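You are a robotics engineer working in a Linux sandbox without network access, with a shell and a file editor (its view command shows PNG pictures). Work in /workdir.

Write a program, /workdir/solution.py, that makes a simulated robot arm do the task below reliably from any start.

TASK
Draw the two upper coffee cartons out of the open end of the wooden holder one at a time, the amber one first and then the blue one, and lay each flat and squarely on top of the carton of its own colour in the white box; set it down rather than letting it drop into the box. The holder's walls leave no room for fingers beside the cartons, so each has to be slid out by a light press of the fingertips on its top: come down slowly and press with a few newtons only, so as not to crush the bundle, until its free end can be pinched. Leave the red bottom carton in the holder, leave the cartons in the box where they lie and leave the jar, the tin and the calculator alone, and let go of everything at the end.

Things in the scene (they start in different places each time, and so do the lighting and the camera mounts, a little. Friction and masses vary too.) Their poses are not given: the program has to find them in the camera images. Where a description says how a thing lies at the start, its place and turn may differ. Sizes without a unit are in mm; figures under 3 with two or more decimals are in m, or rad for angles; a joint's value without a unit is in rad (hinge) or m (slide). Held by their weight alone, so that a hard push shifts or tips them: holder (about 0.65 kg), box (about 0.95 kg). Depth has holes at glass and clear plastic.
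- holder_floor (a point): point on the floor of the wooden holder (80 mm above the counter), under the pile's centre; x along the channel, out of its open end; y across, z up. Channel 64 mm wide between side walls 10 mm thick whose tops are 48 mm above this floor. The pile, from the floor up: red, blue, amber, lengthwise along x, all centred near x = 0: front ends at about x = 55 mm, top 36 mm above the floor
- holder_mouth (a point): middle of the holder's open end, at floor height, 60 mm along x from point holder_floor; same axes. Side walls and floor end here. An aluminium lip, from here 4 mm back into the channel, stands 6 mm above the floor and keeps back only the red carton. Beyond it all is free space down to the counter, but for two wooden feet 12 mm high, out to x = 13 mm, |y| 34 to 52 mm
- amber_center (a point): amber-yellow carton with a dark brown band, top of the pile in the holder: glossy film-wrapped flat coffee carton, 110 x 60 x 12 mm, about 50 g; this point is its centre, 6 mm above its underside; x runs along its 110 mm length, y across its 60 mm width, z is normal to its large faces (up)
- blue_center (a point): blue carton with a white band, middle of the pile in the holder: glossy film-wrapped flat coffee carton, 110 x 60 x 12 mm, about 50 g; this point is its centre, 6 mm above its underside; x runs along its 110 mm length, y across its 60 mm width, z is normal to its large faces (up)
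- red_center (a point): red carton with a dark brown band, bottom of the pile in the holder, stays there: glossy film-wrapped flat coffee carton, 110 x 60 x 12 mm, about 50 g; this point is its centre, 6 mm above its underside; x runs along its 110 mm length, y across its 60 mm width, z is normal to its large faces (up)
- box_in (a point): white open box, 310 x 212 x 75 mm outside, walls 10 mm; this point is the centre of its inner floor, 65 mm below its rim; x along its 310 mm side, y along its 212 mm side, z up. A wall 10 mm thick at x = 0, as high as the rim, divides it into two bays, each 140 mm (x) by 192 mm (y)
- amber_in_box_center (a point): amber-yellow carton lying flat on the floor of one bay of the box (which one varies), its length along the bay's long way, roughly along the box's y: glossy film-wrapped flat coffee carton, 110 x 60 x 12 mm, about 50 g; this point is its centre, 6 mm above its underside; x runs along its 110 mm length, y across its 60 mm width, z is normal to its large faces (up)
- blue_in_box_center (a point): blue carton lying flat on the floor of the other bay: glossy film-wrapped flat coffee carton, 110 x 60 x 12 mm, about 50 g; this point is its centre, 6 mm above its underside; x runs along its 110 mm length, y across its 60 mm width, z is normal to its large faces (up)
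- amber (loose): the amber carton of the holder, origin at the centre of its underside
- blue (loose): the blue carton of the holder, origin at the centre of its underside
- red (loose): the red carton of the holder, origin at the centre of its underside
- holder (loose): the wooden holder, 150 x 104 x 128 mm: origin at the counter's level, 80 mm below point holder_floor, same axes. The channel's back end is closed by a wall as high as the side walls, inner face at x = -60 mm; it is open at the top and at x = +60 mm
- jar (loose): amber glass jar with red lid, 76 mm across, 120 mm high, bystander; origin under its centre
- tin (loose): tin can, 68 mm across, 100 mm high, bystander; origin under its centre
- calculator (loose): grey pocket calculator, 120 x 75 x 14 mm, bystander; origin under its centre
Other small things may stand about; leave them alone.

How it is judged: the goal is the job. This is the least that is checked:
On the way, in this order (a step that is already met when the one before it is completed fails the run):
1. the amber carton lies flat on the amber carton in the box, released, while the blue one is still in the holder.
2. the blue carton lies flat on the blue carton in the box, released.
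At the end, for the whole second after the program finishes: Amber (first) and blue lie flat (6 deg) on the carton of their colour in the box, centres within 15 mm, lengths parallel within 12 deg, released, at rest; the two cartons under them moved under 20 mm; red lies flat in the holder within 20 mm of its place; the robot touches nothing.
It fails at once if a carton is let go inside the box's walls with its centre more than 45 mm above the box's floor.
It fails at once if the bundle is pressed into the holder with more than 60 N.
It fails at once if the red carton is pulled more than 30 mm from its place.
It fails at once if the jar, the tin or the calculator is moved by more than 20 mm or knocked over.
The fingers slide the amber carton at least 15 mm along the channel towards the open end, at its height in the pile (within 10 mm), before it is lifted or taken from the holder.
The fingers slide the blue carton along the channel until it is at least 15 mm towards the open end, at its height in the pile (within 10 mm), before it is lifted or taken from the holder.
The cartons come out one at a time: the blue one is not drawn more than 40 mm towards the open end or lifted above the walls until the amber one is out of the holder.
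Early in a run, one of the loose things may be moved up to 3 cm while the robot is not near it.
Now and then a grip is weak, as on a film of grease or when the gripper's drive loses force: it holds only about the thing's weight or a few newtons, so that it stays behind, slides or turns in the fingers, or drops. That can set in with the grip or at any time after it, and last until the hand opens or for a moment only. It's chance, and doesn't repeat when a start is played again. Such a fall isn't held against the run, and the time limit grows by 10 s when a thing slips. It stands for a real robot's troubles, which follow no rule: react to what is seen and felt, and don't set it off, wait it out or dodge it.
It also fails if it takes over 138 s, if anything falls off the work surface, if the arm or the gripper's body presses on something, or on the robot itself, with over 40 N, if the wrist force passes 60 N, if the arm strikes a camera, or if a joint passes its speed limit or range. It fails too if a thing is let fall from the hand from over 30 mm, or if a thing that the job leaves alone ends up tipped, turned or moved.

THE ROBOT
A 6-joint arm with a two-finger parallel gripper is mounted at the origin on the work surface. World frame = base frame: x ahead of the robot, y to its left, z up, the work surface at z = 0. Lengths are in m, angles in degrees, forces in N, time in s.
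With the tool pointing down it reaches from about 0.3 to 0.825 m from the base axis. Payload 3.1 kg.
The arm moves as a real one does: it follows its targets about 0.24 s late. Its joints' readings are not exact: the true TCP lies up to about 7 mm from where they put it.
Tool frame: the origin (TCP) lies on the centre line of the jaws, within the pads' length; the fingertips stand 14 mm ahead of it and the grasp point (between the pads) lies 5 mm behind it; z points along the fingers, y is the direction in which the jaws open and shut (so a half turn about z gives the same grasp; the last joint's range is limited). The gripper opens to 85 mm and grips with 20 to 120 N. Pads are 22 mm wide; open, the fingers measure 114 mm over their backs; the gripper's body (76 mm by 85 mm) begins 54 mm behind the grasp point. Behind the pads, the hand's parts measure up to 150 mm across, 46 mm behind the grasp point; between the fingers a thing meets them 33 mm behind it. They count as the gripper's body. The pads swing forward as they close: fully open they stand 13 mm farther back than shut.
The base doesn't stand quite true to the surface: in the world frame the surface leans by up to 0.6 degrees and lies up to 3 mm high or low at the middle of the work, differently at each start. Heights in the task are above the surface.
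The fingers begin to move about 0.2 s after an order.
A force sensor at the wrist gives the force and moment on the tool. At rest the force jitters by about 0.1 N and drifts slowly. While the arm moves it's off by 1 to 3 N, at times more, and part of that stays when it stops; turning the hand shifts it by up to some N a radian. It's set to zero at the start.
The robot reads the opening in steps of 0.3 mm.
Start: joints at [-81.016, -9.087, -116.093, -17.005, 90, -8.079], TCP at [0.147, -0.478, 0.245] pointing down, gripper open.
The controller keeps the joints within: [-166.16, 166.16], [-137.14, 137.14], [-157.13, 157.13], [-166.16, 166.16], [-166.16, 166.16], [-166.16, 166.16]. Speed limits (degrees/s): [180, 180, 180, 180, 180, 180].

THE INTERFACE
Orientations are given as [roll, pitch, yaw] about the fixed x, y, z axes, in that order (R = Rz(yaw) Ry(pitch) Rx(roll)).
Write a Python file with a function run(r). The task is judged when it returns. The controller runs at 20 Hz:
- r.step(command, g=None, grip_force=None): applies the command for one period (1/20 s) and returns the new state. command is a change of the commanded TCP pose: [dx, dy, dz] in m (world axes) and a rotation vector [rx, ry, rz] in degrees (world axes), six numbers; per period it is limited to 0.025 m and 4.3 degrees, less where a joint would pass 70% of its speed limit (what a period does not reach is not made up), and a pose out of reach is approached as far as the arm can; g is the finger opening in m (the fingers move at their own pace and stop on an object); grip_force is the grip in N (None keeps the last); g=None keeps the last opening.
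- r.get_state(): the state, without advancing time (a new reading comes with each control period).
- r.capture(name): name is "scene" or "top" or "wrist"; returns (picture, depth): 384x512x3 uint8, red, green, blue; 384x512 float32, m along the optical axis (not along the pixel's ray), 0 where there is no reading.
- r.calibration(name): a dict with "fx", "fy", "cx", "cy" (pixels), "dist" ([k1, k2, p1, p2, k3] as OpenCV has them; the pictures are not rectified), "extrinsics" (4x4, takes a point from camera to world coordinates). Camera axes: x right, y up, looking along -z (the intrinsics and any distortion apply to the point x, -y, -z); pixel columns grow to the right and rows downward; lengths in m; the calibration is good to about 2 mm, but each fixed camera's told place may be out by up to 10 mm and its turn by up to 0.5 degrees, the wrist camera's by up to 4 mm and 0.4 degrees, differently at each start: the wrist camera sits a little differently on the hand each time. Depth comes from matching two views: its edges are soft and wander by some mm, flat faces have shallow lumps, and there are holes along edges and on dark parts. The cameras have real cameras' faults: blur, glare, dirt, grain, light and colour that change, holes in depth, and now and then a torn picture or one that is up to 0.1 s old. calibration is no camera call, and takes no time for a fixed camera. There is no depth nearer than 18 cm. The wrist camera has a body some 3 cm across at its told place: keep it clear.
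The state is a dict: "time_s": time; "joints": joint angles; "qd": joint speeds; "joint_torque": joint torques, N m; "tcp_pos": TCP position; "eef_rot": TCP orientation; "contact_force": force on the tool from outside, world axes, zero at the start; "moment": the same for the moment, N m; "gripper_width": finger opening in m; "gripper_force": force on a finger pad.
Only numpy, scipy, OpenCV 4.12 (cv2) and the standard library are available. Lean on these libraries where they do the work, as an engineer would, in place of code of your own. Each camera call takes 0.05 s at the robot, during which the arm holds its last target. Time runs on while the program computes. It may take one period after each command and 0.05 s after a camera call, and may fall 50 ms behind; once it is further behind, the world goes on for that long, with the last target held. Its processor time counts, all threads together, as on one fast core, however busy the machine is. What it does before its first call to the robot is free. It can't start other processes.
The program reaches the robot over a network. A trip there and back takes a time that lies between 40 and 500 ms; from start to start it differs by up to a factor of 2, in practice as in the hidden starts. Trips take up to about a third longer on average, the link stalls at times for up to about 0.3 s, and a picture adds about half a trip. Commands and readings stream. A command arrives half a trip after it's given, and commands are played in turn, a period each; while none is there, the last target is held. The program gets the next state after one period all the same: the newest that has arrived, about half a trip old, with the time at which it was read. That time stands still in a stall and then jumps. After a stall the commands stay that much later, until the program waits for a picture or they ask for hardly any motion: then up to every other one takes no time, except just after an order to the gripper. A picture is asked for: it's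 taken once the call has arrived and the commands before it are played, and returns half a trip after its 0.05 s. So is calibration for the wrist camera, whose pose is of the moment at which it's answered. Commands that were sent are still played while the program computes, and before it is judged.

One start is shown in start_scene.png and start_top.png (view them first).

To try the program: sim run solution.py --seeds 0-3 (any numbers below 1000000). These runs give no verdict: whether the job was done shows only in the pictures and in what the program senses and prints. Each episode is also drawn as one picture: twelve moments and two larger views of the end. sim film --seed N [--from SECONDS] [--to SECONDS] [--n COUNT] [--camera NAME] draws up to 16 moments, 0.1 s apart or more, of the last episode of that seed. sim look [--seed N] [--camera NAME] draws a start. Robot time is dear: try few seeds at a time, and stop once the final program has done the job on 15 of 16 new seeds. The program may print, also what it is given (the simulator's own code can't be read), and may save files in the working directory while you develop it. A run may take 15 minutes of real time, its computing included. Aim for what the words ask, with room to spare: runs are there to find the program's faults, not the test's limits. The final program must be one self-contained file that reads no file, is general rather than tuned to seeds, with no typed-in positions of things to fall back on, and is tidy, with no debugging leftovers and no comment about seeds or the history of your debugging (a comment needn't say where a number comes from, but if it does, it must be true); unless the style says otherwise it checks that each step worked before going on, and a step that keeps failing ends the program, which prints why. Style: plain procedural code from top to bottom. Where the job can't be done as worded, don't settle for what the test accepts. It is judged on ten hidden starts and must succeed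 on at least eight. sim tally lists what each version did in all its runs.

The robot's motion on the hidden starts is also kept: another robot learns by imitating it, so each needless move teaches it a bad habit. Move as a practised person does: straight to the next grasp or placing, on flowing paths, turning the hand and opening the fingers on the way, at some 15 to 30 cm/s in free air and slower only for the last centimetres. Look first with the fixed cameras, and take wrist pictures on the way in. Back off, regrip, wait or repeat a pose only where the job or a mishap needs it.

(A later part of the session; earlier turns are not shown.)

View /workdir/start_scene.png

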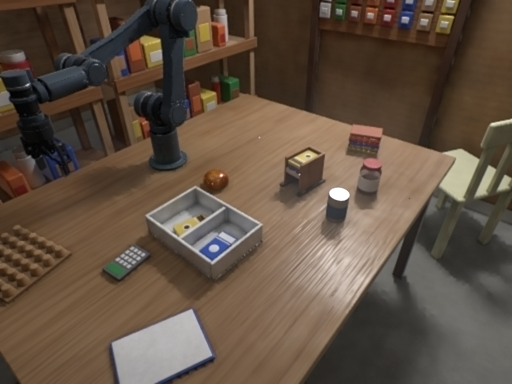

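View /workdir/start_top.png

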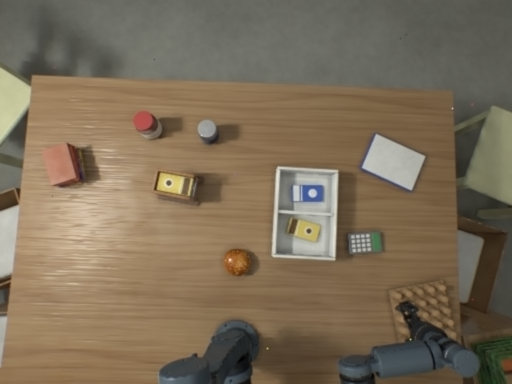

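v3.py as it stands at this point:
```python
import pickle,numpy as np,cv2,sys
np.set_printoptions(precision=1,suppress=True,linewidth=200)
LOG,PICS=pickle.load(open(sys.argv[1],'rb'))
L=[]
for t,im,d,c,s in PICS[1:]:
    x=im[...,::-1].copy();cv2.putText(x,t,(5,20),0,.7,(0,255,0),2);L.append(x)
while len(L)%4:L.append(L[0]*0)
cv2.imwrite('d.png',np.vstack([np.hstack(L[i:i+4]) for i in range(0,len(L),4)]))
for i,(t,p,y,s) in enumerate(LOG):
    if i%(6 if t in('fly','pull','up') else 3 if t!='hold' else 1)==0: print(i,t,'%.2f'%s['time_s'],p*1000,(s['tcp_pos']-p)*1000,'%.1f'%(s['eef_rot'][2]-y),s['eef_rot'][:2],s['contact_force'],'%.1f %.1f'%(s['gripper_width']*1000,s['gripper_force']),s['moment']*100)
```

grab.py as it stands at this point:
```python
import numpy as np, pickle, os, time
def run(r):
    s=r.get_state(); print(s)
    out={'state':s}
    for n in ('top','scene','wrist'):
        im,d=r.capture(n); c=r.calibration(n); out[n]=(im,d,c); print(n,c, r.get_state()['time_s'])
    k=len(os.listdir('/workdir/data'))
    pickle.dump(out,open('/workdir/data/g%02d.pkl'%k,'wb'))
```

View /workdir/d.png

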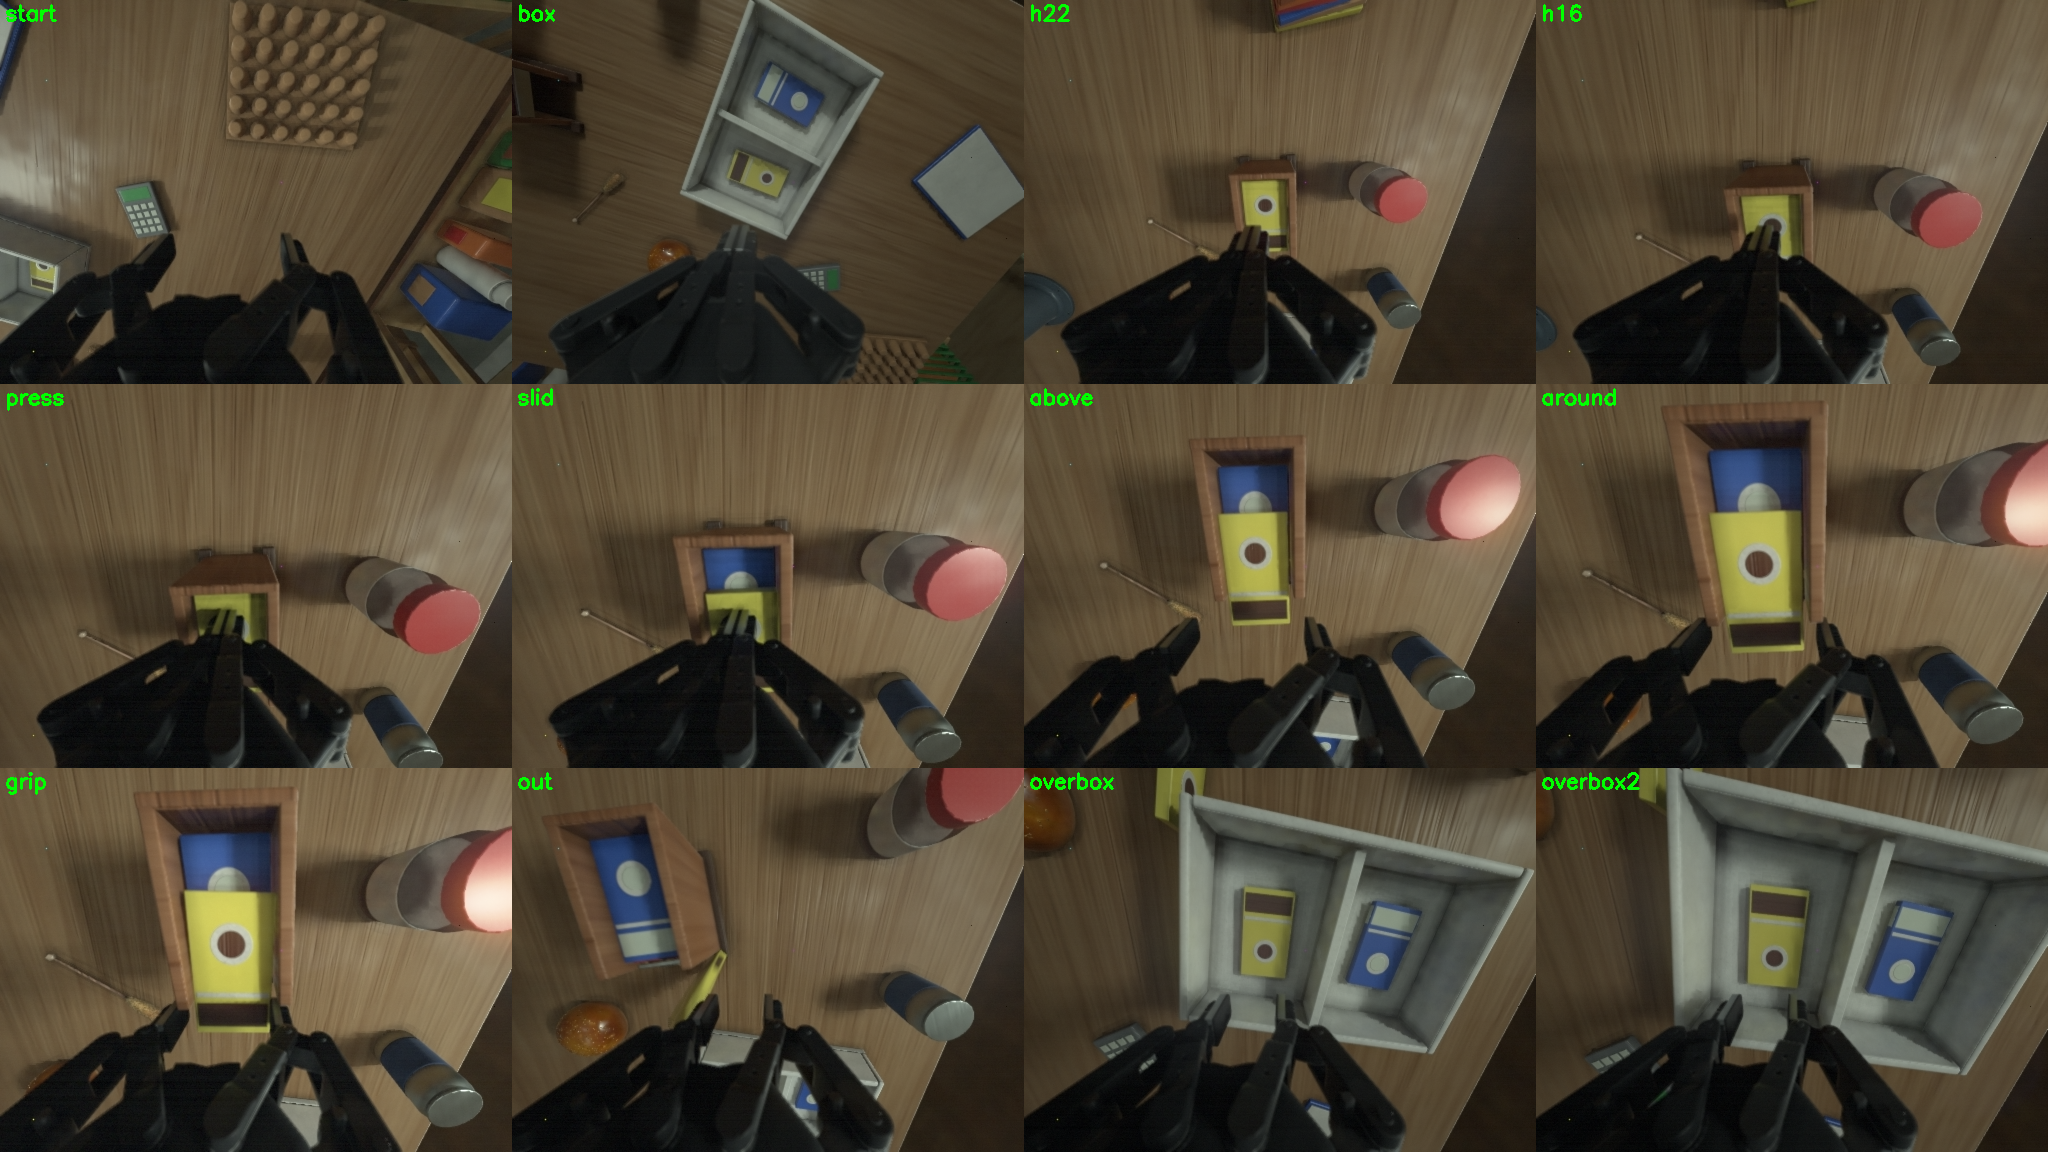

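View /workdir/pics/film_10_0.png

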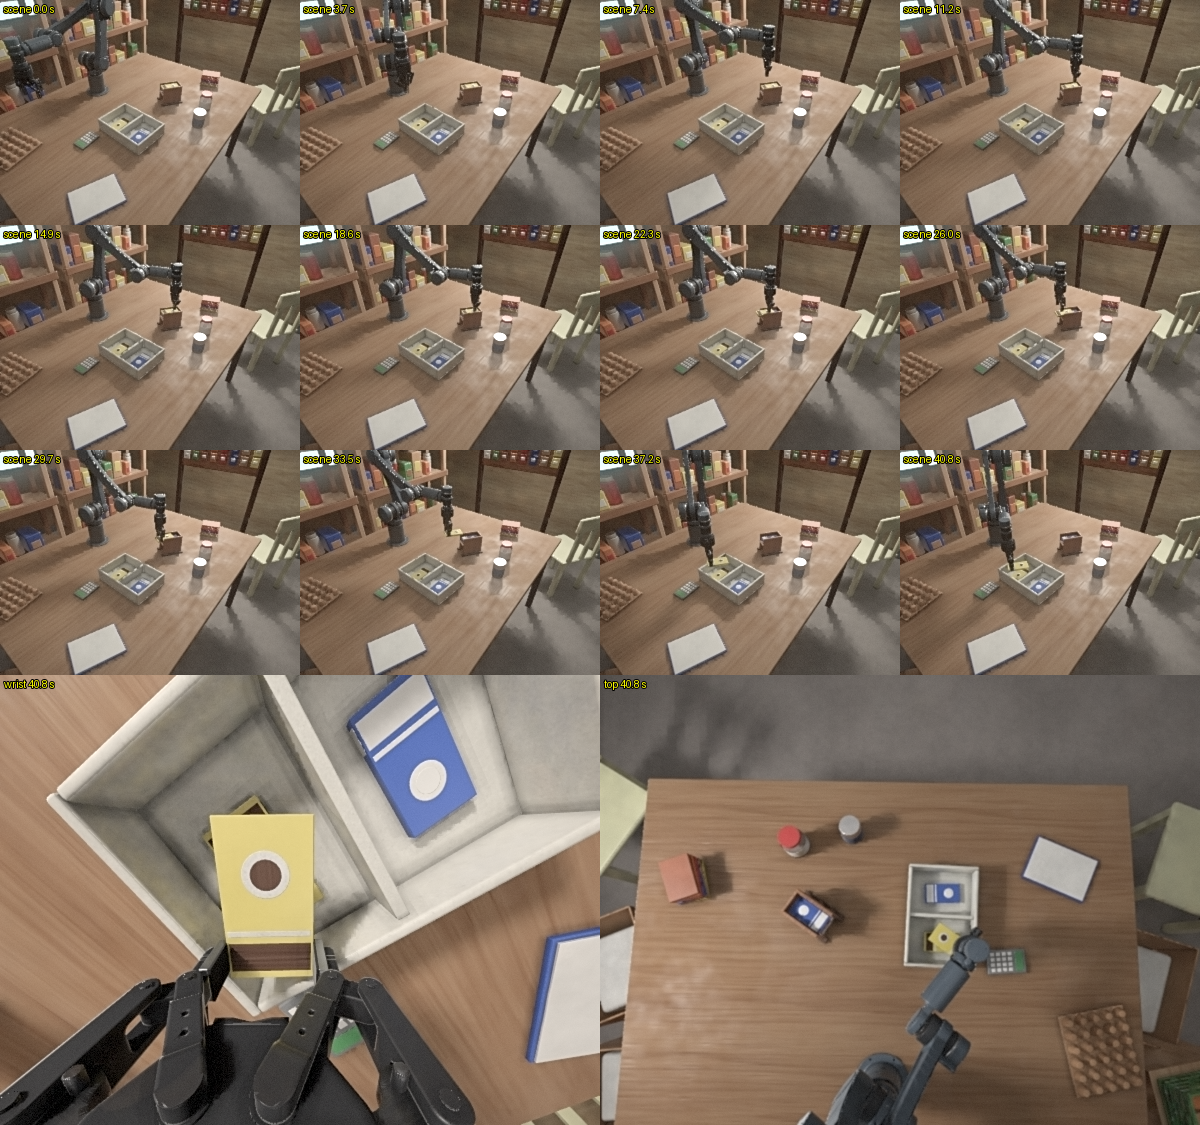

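```bash
cd /workdir; cat > v4.py <<'E'
import pickle,numpy as np,cv2,sys
L=[]
for k in range(8):
    im=pickle.load(open('data/g%02d.pkl'%k,'rb'))['wrist'][0]
    x=(255*(im[215:325,110:360,::-1]/255)**.6).astype('u1')
    L.append(cv2.resize(x,None,fx=4,fy=4,interpolation=cv2.INTER_CUBIC))
cv2.imwrite('d.png',np.vstack([np.hstack(L[i:i+2]) for i in range(0,len(L),2)]))
LOG,PICS=pickle.load(open('data/e09.pkl','rb'))
L=[]
for t,im,d,c,s in PICS[1:]:
    x=im[...,::-1].copy();cv2.putText(x,t,(5,20),0,.7,(0,255,0),2);L.append(x)
cv2.imwrite('t.png',np.vstack([np.hstack(L[i:i+4]) for i in range(0,len(L),4)]))
E
python3 v4.py; cp d.png s.png; python3 v3.py data/e09.pkl | grep -E "hold|slide|grip|pull" | awk 'NR%2==0'
```

View /workdir/s.png

View /workdir/t.png

```text
268 hold 17.06 [507.3 237.2 126.1] [0.4 0.2 4.5] 0.0 [179.9  -0.1] [-5.6 -6.4  6.1] 0.0 2.9 [-32.6  46.9   5.6]
270 hold 17.16 [507.3 237.2 126.1] [0.8 0.3 4.5] 0.0 [179.8  -0.2] [-6.3 -6.2  8.2] 0.0 4.0 [-36.3  57.6   4.2]
272 hold 17.27 [507.3 237.2 126.1] [1.1 0.4 4.4] 0.0 [179.8  -0.3] [-6.7 -6.6 10. ] 0.0 4.9 [-39.8  66.    4.2]
274 hold 17.36 [507.3 237.2 126.1] [1.4 0.5 4.4] 0.0 [179.7  -0.3] [-7.2 -6.9 11.4] 0.0 5.7 [-43.4  75.4   5.2]
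276 hold 17.46 [507.3 237.2 126.1] [1.7 0.6 4.4] 0.0 [179.7  -0.4] [-7.5 -6.9 12.8] 0.0 6.5 [-45.2  80.8   3.7]
278 hold 17.57 [507.3 237.2 126.1] [1.9 0.7 4.4] 0.0 [179.7  -0.4] [-7.8 -6.8 13.4] 0.0 6.9 [-48.1  85.5   5.2]
280 hold 17.65 [507.3 237.2 126.1] [2.  0.7 4.4] 0.0 [179.7  -0.4] [-7.8 -7.  13.8] 0.0 7.0 [-47.7  86.5   4.5]
282 hold 17.77 [507.3 237.2 126.1] [2.  0.7 4.4] 0.0 [179.7  -0.4] [-8. -7. 14.] 0.0 7.1 [-46.7  87.7   4.9]
284 hold 17.84 [507.3 237.2 126.1] [2.  0.7 4.4] 0.0 [179.7  -0.4] [-7.9 -7.  14.1] 0.0 7.2 [-46.2  88.3   4. ]
286 hold 17.97 [507.3 237.2 126.1] [2.1 0.7 4.4] 0.0 [179.7  -0.4] [-8.  -7.1 14.2] 0.0 7.2 [-48.7  88.2   3.7]
291 slide 18.99 [504.5 233.1 126.1] [4.9 4.8 4.4] 0.0 [179.6  -0.4] [-8.1 -7.1 14.2] 0.0 7.2 [-47.9  90.5   3.6]
297 slide 19.30 [501.  228.2 126.1] [8.3 9.7 4.4] 0.0 [179.6  -0.5] [-4.7 -5.6 18. ] 0.0 9.1 [-19.1  19.2   4.2]
303 slide 19.61 [497.6 223.3 126.1] [ 9.  13.1  4.4] 0.1 [179.5  -0.7] [-0.6 -1.9 15.9] 0.0 8.2 [ 41.9 -50.    6.5]
309 slide 19.92 [494.2 218.3 126.1] [ 8.8 13.5  4.4] 0.1 [179.5  -0.7] [-1.4 -2.1 16.6] 0.0 8.3 [ 51.8 -39.3   4. ]
315 slide 20.19 [490.7 213.4 126.1] [ 9.1 13.9  4.4] 0.1 [179.5  -0.7] [-1.4 -1.7 16.8] 0.0 8.2 [ 53.5 -36.    4.6]
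321 slide 20.52 [487.3 208.5 126.1] [ 8.9 13.4  4.4] 0.1 [179.5  -0.7] [-1.7 -1.9 16.4] 0.0 8.2 [ 51.5 -37.5   4.6]
327 slide 20.79 [483.9 203.6 126.1] [ 9.2 13.8  4.3] 0.1 [179.5  -0.7] [-1.6 -2.  16.3] 0.0 8.2 [ 51.7 -35.4   3.1]
333 hold2 21.10 [483.3 202.8 126.1] [6.2 9.5 4.4] 0.1 [179.5  -0.7] [-1.1 -1.7 16.4] 0.0 8.1 [ 51.3 -35.3   3.9]
339 hold2 21.41 [483.3 202.8 126.1] [3.4 5.4 4.3] 0.1 [179.5  -0.7] [-1.6 -1.3 16.4] 0.0 8.1 [ 51.3 -35.2   3.5]
423 grip 28.01 [448.9 153.6 114.8] [-0.3  0.1  0.3] 0.0 [-180.   -0.] [-4.  -5.5 -0. ] 84.9 0.0 [-17.9  13.4   7.2]
429 grip 28.30 [448.9 153.6 114.8] [-0.3  0.1  0.3] 0.0 [-180.   -0.] [-4.  -5.3  0. ] 84.9 0.0 [-16.7  14.7   5.2]
435 grip 28.42 [448.9 153.6 114.8] [-0.3  0.   0.3] 0.0 [-180.   -0.] [-4.4 -5.5  0.3] 83.5 0.0 [-19.2  14.1   6.7]
441 grip 28.92 [448.9 153.6 114.8] [-0.2  1.9  0.8] 0.2 [-179.8   -0.3] [-4.6 -5.5  3.5] 59.0 42.6 [-10.1  23.1   8. ]
450 pull 30.15 [446.7 150.4 115. ] [1.7 5.1 0.2] 0.3 [-179.8   -0.3] [-5.1 -4.9 -0.2] 59.5 12.0 [-10.3  30.5  16. ]
462 pull 30.77 [423.8 117.5 117. ] [22.9 34.7 -3.9] 0.1 [-179.8    0.1] [-5.8 -3.3  0.2] 59.8 12.1 [ 9.  33.9 23.3]
474 pull 31.38 [403.7  88.8 118.8] [23.5 33.6 -1.5] -0.0 [180.  -0.] [-5.4 -4.3 -0.8] 59.8 10.6 [ 5.1 34.4 20.4]
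486 pull 31.82 [403.1  88.  143.8] [  6.4   9.1 -25. ] -0.0 [180.  -0.] [-3.8 -4.7 -0.3] 58.7 47.2 [-11.5  23.5  12.2]
498 pull 32.58 [403.1  88.  168.8] [ -1.4  -0.1 -31.5] 0.0 [-179.9    0.1] [-4.3 -5.3  0.2] 58.7 47.1 [-19.8  13.4   6.5]
510 pull 33.97 [403.   79.3 167.5] [-0.2  8.6  1.7] 0.0 [180.   0.] [-4.2 -5.4 -0.5] 58.7 47.1 [-18.7  14.9   5.5]
522 pull 34.58 [401.6 -20.9 151.7] [ 2.2 92.3 16.9] 0.0 [180.  -0.] [-5.1 -5.6 -0.5] 58.7 47.2 [-17.4  15.1   6.1]
534 pull 35.17 [ 399.8 -154.6  130.6] [  3.5 121.1  22.9] -0.0 [179.7  -0.1] [-3.8 -6.3  0.2] 58.7 47.1 [-19.   15.7   5.9]
546 pull 35.76 [ 398.9 -221.4  120. ] [-0.9 63.4  9.3] -0.0 [-179.8    0. ] [-2.5 -4.7 -1.2] 58.7 47.1 [-21.5  14.1   6.2]
558 pull 37.17 [ 398.9 -221.4  119.2] [-0.6 -0.5  1.1] -0.1 [-180.    0.] [-4.2 -5.3 -0.4] 58.7 47.1 [-19.7  16.6   6.6]
570 pull 37.76 [ 398.9 -221.4   96.5] [ 1.2 -1.1 22.5] 0.0 [179.8   0. ] [-4.3 -5.5 -0.3] 58.7 47.1 [-19.4  15.3   5.6]
582 pull 38.37 [ 398.9 -221.4   90. ] [-0.1 -0.1  5.4] 0.0 [180.   0.] [-4.2 -5.8 -0.1] 58.7 47.1 [-19.4  15.5   5.8]
```

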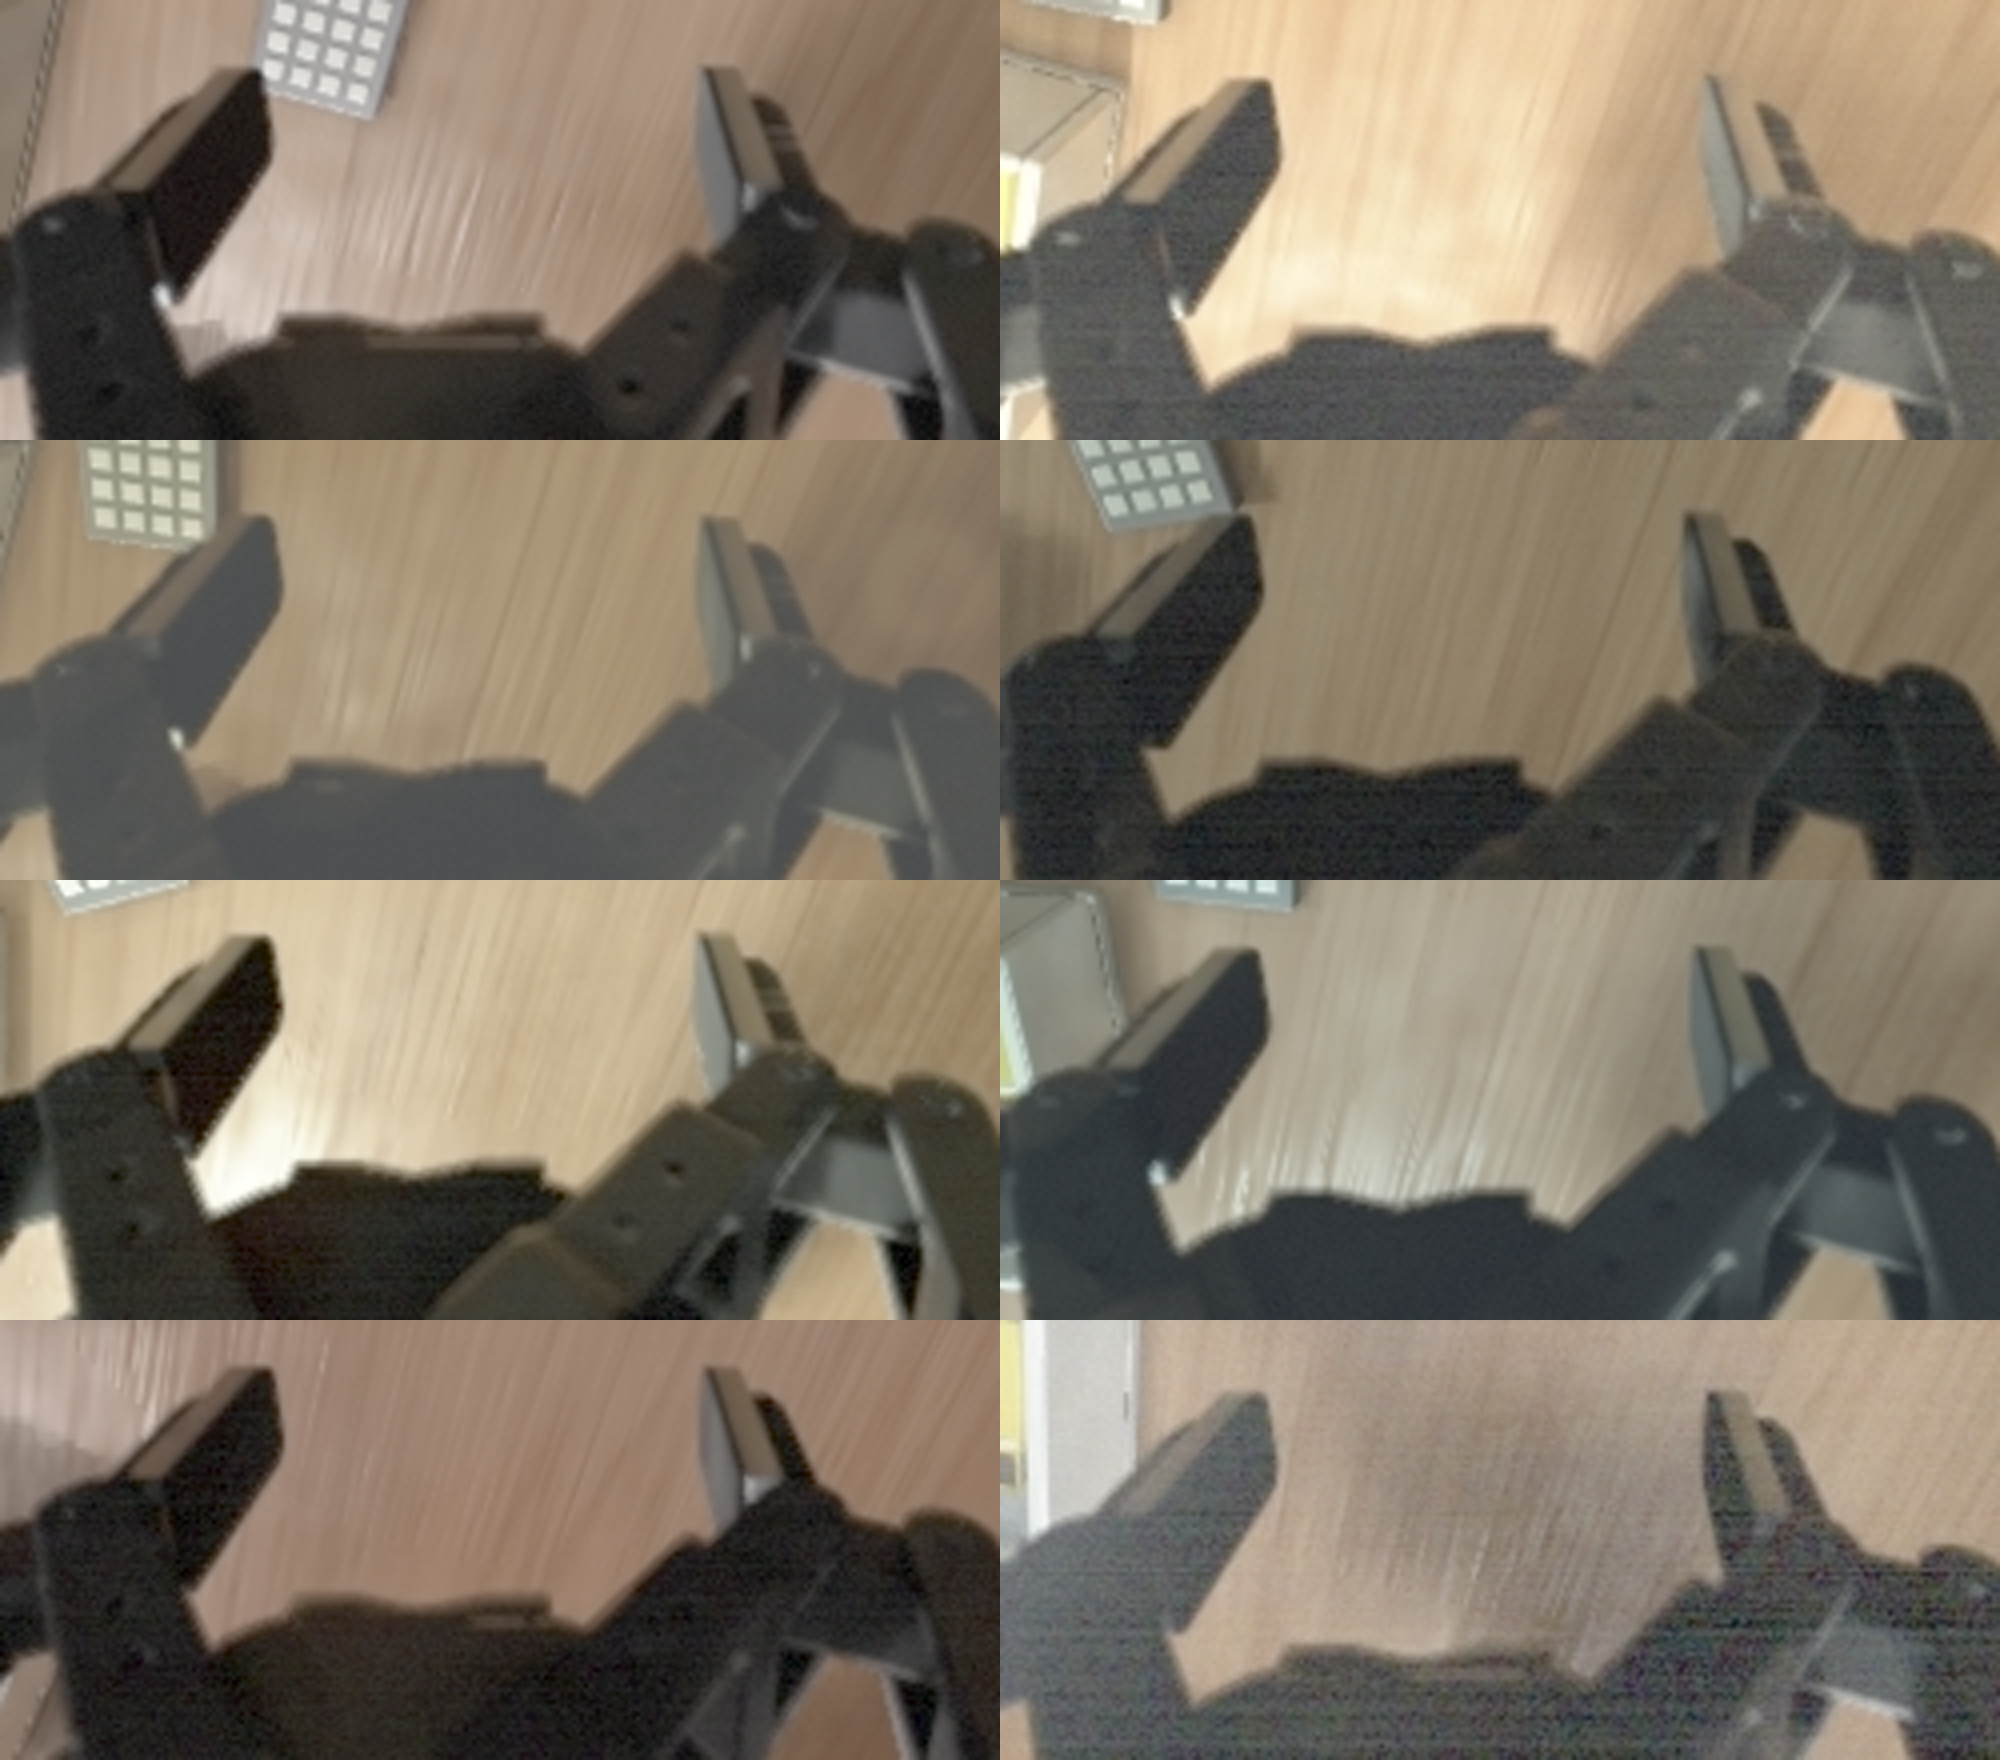

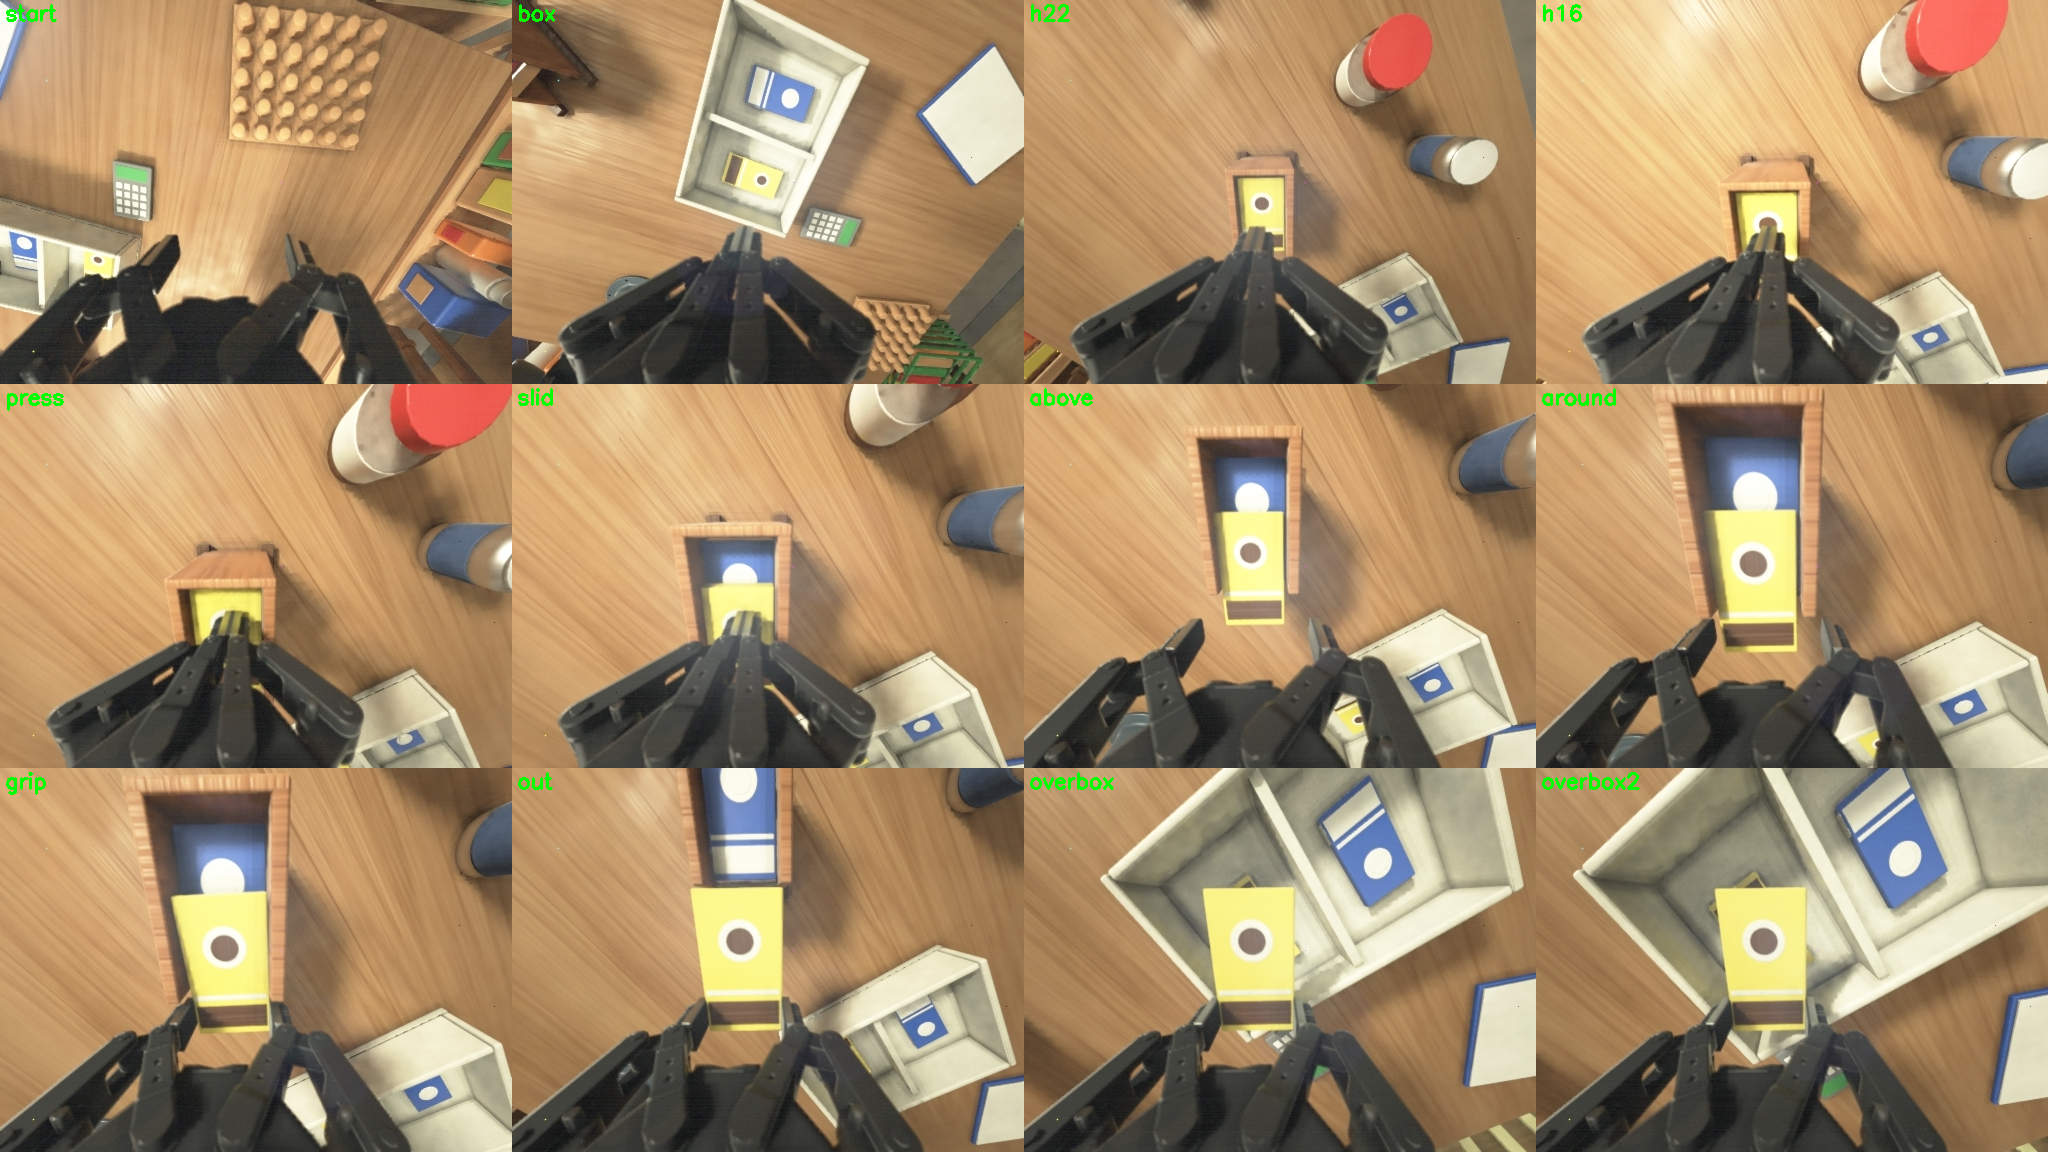

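```bash
cd /workdir; cat > v5.py <<'E'
import pickle,numpy as np,cv2,sys
from scipy.spatial.transform import Rotation as Rot
def proj(P,c,E):
    Q=(P-E[:3,3])@E[:3,:3];return np.stack([c['cx']+c['fx']*Q[...,0]/-Q[...,2],c['cy']+c['fy']*Q[...,1]/Q[...,2]],-1)
def ortho(im,c,ctr,yaw,z,res=.00025,W=640,H=400):
    v,u=np.mgrid[:H,:W];x=(u-W/2)*res;y=-(v-H/2)*res;a=np.radians(yaw)
    P=np.dstack([ctr[0]+x*np.cos(a)-y*np.sin(a),ctr[1]+x*np.sin(a)+y*np.cos(a),z+0*x])
    uv=proj(P,c,c['extrinsics']).astype('f4');o=cv2.remap(im,uv[...,0],uv[...,1],cv2.INTER_CUBIC)[...,::-1].copy()
    for i in range(0,W,40): cv2.line(o,(i,0),(i,8),(0,255,0));
    for i in range(0,H,40): cv2.line(o,(0,i),(8,i),(0,255,0));
    return o
def back(uv,c,z):
    E=c['extrinsics'];d=E[:3,:3]@[(uv[0]-c['cx'])/c['fx'],-(uv[1]-c['cy'])/c['fy'],-1];return E[:3,3]+d*(z-E[2,3])/d[2]
def rect(im,c,pts):
    K=np.array([[c['fx'],0,c['cx']],[0,c['fy'],c['cy']],[0,0,1]])
    Hm=cv2.getPerspectiveTransform(np.float32(pts),np.float32([[100,80],[100,320],[540,320],[540,80]]))
    return cv2.warpPerspective(im,Hm,(640,400),flags=cv2.INTER_CUBIC)[...,::-1]
L=[]
_,P8=pickle.load(open('data/e08.pkl','rb'));_,P9=pickle.load(open('data/e09.pkl','rb'))
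D8={p[0]:p for p in P8};D9={p[0]:p for p in P9}
for D,n,uv,yaw,z in ((D8,'around',(222,183),-86.15,.112),(D9,'out',(227,190),235.07,.169-.0),(D8,'overbox2',(368,185),80,.018),(D9,'overbox2',(350,75),88,.022),(D8,'overbox2',(242,170),90,.018),(D9,'above',(228,172),235.07,.1165)):
    t,im,d,c,s=D[n];L.append(ortho(im,c,back(uv,c,z),yaw,z))
cv2.imwrite('t.png',np.vstack([np.hstack(L[i:i+2]) for i in range(0,len(L),2)]))
ims=[pickle.load(open('data/g%02d.pkl'%k,'rb'))['wrist'][0] for k in range(8)]+[D8['start'][1],D9['start'][1]]
g=[np.log(cv2.cvtColor(x,cv2.COLOR_RGB2GRAY).astype('f4')+15) for x in ims]
g=[(x-x[220:320,120:360].mean())/x[220:320,120:360].std() for x in g]
m=np.mean(g,0)
for it in range(2):
  Ws=[]
  for x in g:
    W=np.eye(2,3,dtype='f4');_,W=cv2.findTransformECC(m[225:320,130:340],x[225:320,130:340],W,cv2.MOTION_AFFINE);Ws.append(W)
  mW=np.mean(Ws,0)
  m2=np.mean([cv2.warpAffine(x[225:320,130:340],W,(210,95),flags=cv2.INTER_LINEAR|cv2.WARP_INVERSE_MAP,borderMode=cv2.BORDER_REPLICATE) for x,W in zip(g,Ws)],0);m[225:320,130:340]=m2
print(np.array(Ws).round(3).reshape(-1,6),mW)
v=cv2.resize(np.clip(m2*70+110,0,255).astype('u1'),None,fx=8,fy=8,interpolation=cv2.INTER_CUBIC);v=cv2.cvtColor(v,cv2.COLOR_GRAY2BGR)
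t,im,d,c,s=D8['start'];T=np.eye(4);T[:3,:3]=Rot.from_euler('xyz',s['eef_rot'],degrees=True).as_matrix();T[:3,3]=s['tcp_pos'];X=np.linalg.inv(T)@c['extrinsics']
for sg in(-1,1):
  for yy in (42.7,49.2):
    P=np.array([[11,yy*sg,-36],[11,yy*sg,1],[-11,yy*sg,1],[-11,yy*sg,-36]])/1000
    uv=(proj(P,c,X)-[130,225]+.5)*8;cv2.polylines(v,[uv.astype('i4')],True,(0,255,0) if yy<45 else (0,0,255))
cv2.imwrite('s.png',v)
E
python3 v5.py
```

View /workdir/s.png

View /workdir/t.png

```text
[[ 1.013e+00  4.000e-03 -1.400e+00 -5.000e-03  1.011e+00 -2.590e-01]
 [ 1.000e+00  2.500e-02  1.087e+00 -7.000e-03  1.022e+00  1.957e+00]
 [ 9.850e-01  1.400e-02  2.400e+00  6.000e-03  9.880e-01  1.054e+00]
 [ 9.940e-01 -2.900e-02 -2.193e+00  2.000e-03  9.880e-01  1.659e+00]
 [ 9.690e-01  1.800e-02  3.365e+00 -6.000e-03  9.260e-01 -2.577e+00]
 [ 1.002e+00 -1.500e-02 -1.439e+00 -9.000e-03  9.980e-01  4.100e-02]
 [ 9.840e-01  1.100e-02  3.236e+00  9.000e-03  9.350e-01 -5.505e+00]
 [ 1.012e+00  2.600e-02 -1.661e+00 -1.500e-02  1.017e+00  2.742e+00]
 [ 9.940e-01 -2.900e-02 -2.181e+00  2.000e-03  9.890e-01  1.633e+00]
 [ 1.000e+00  2.400e-02  1.113e+00 -6.000e-03  1.022e+00  1.913e+00]] [[ 0.9954177   0.00478545  0.23272046]
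 [-0.00304308  0.9894889   0.26577717]]
```

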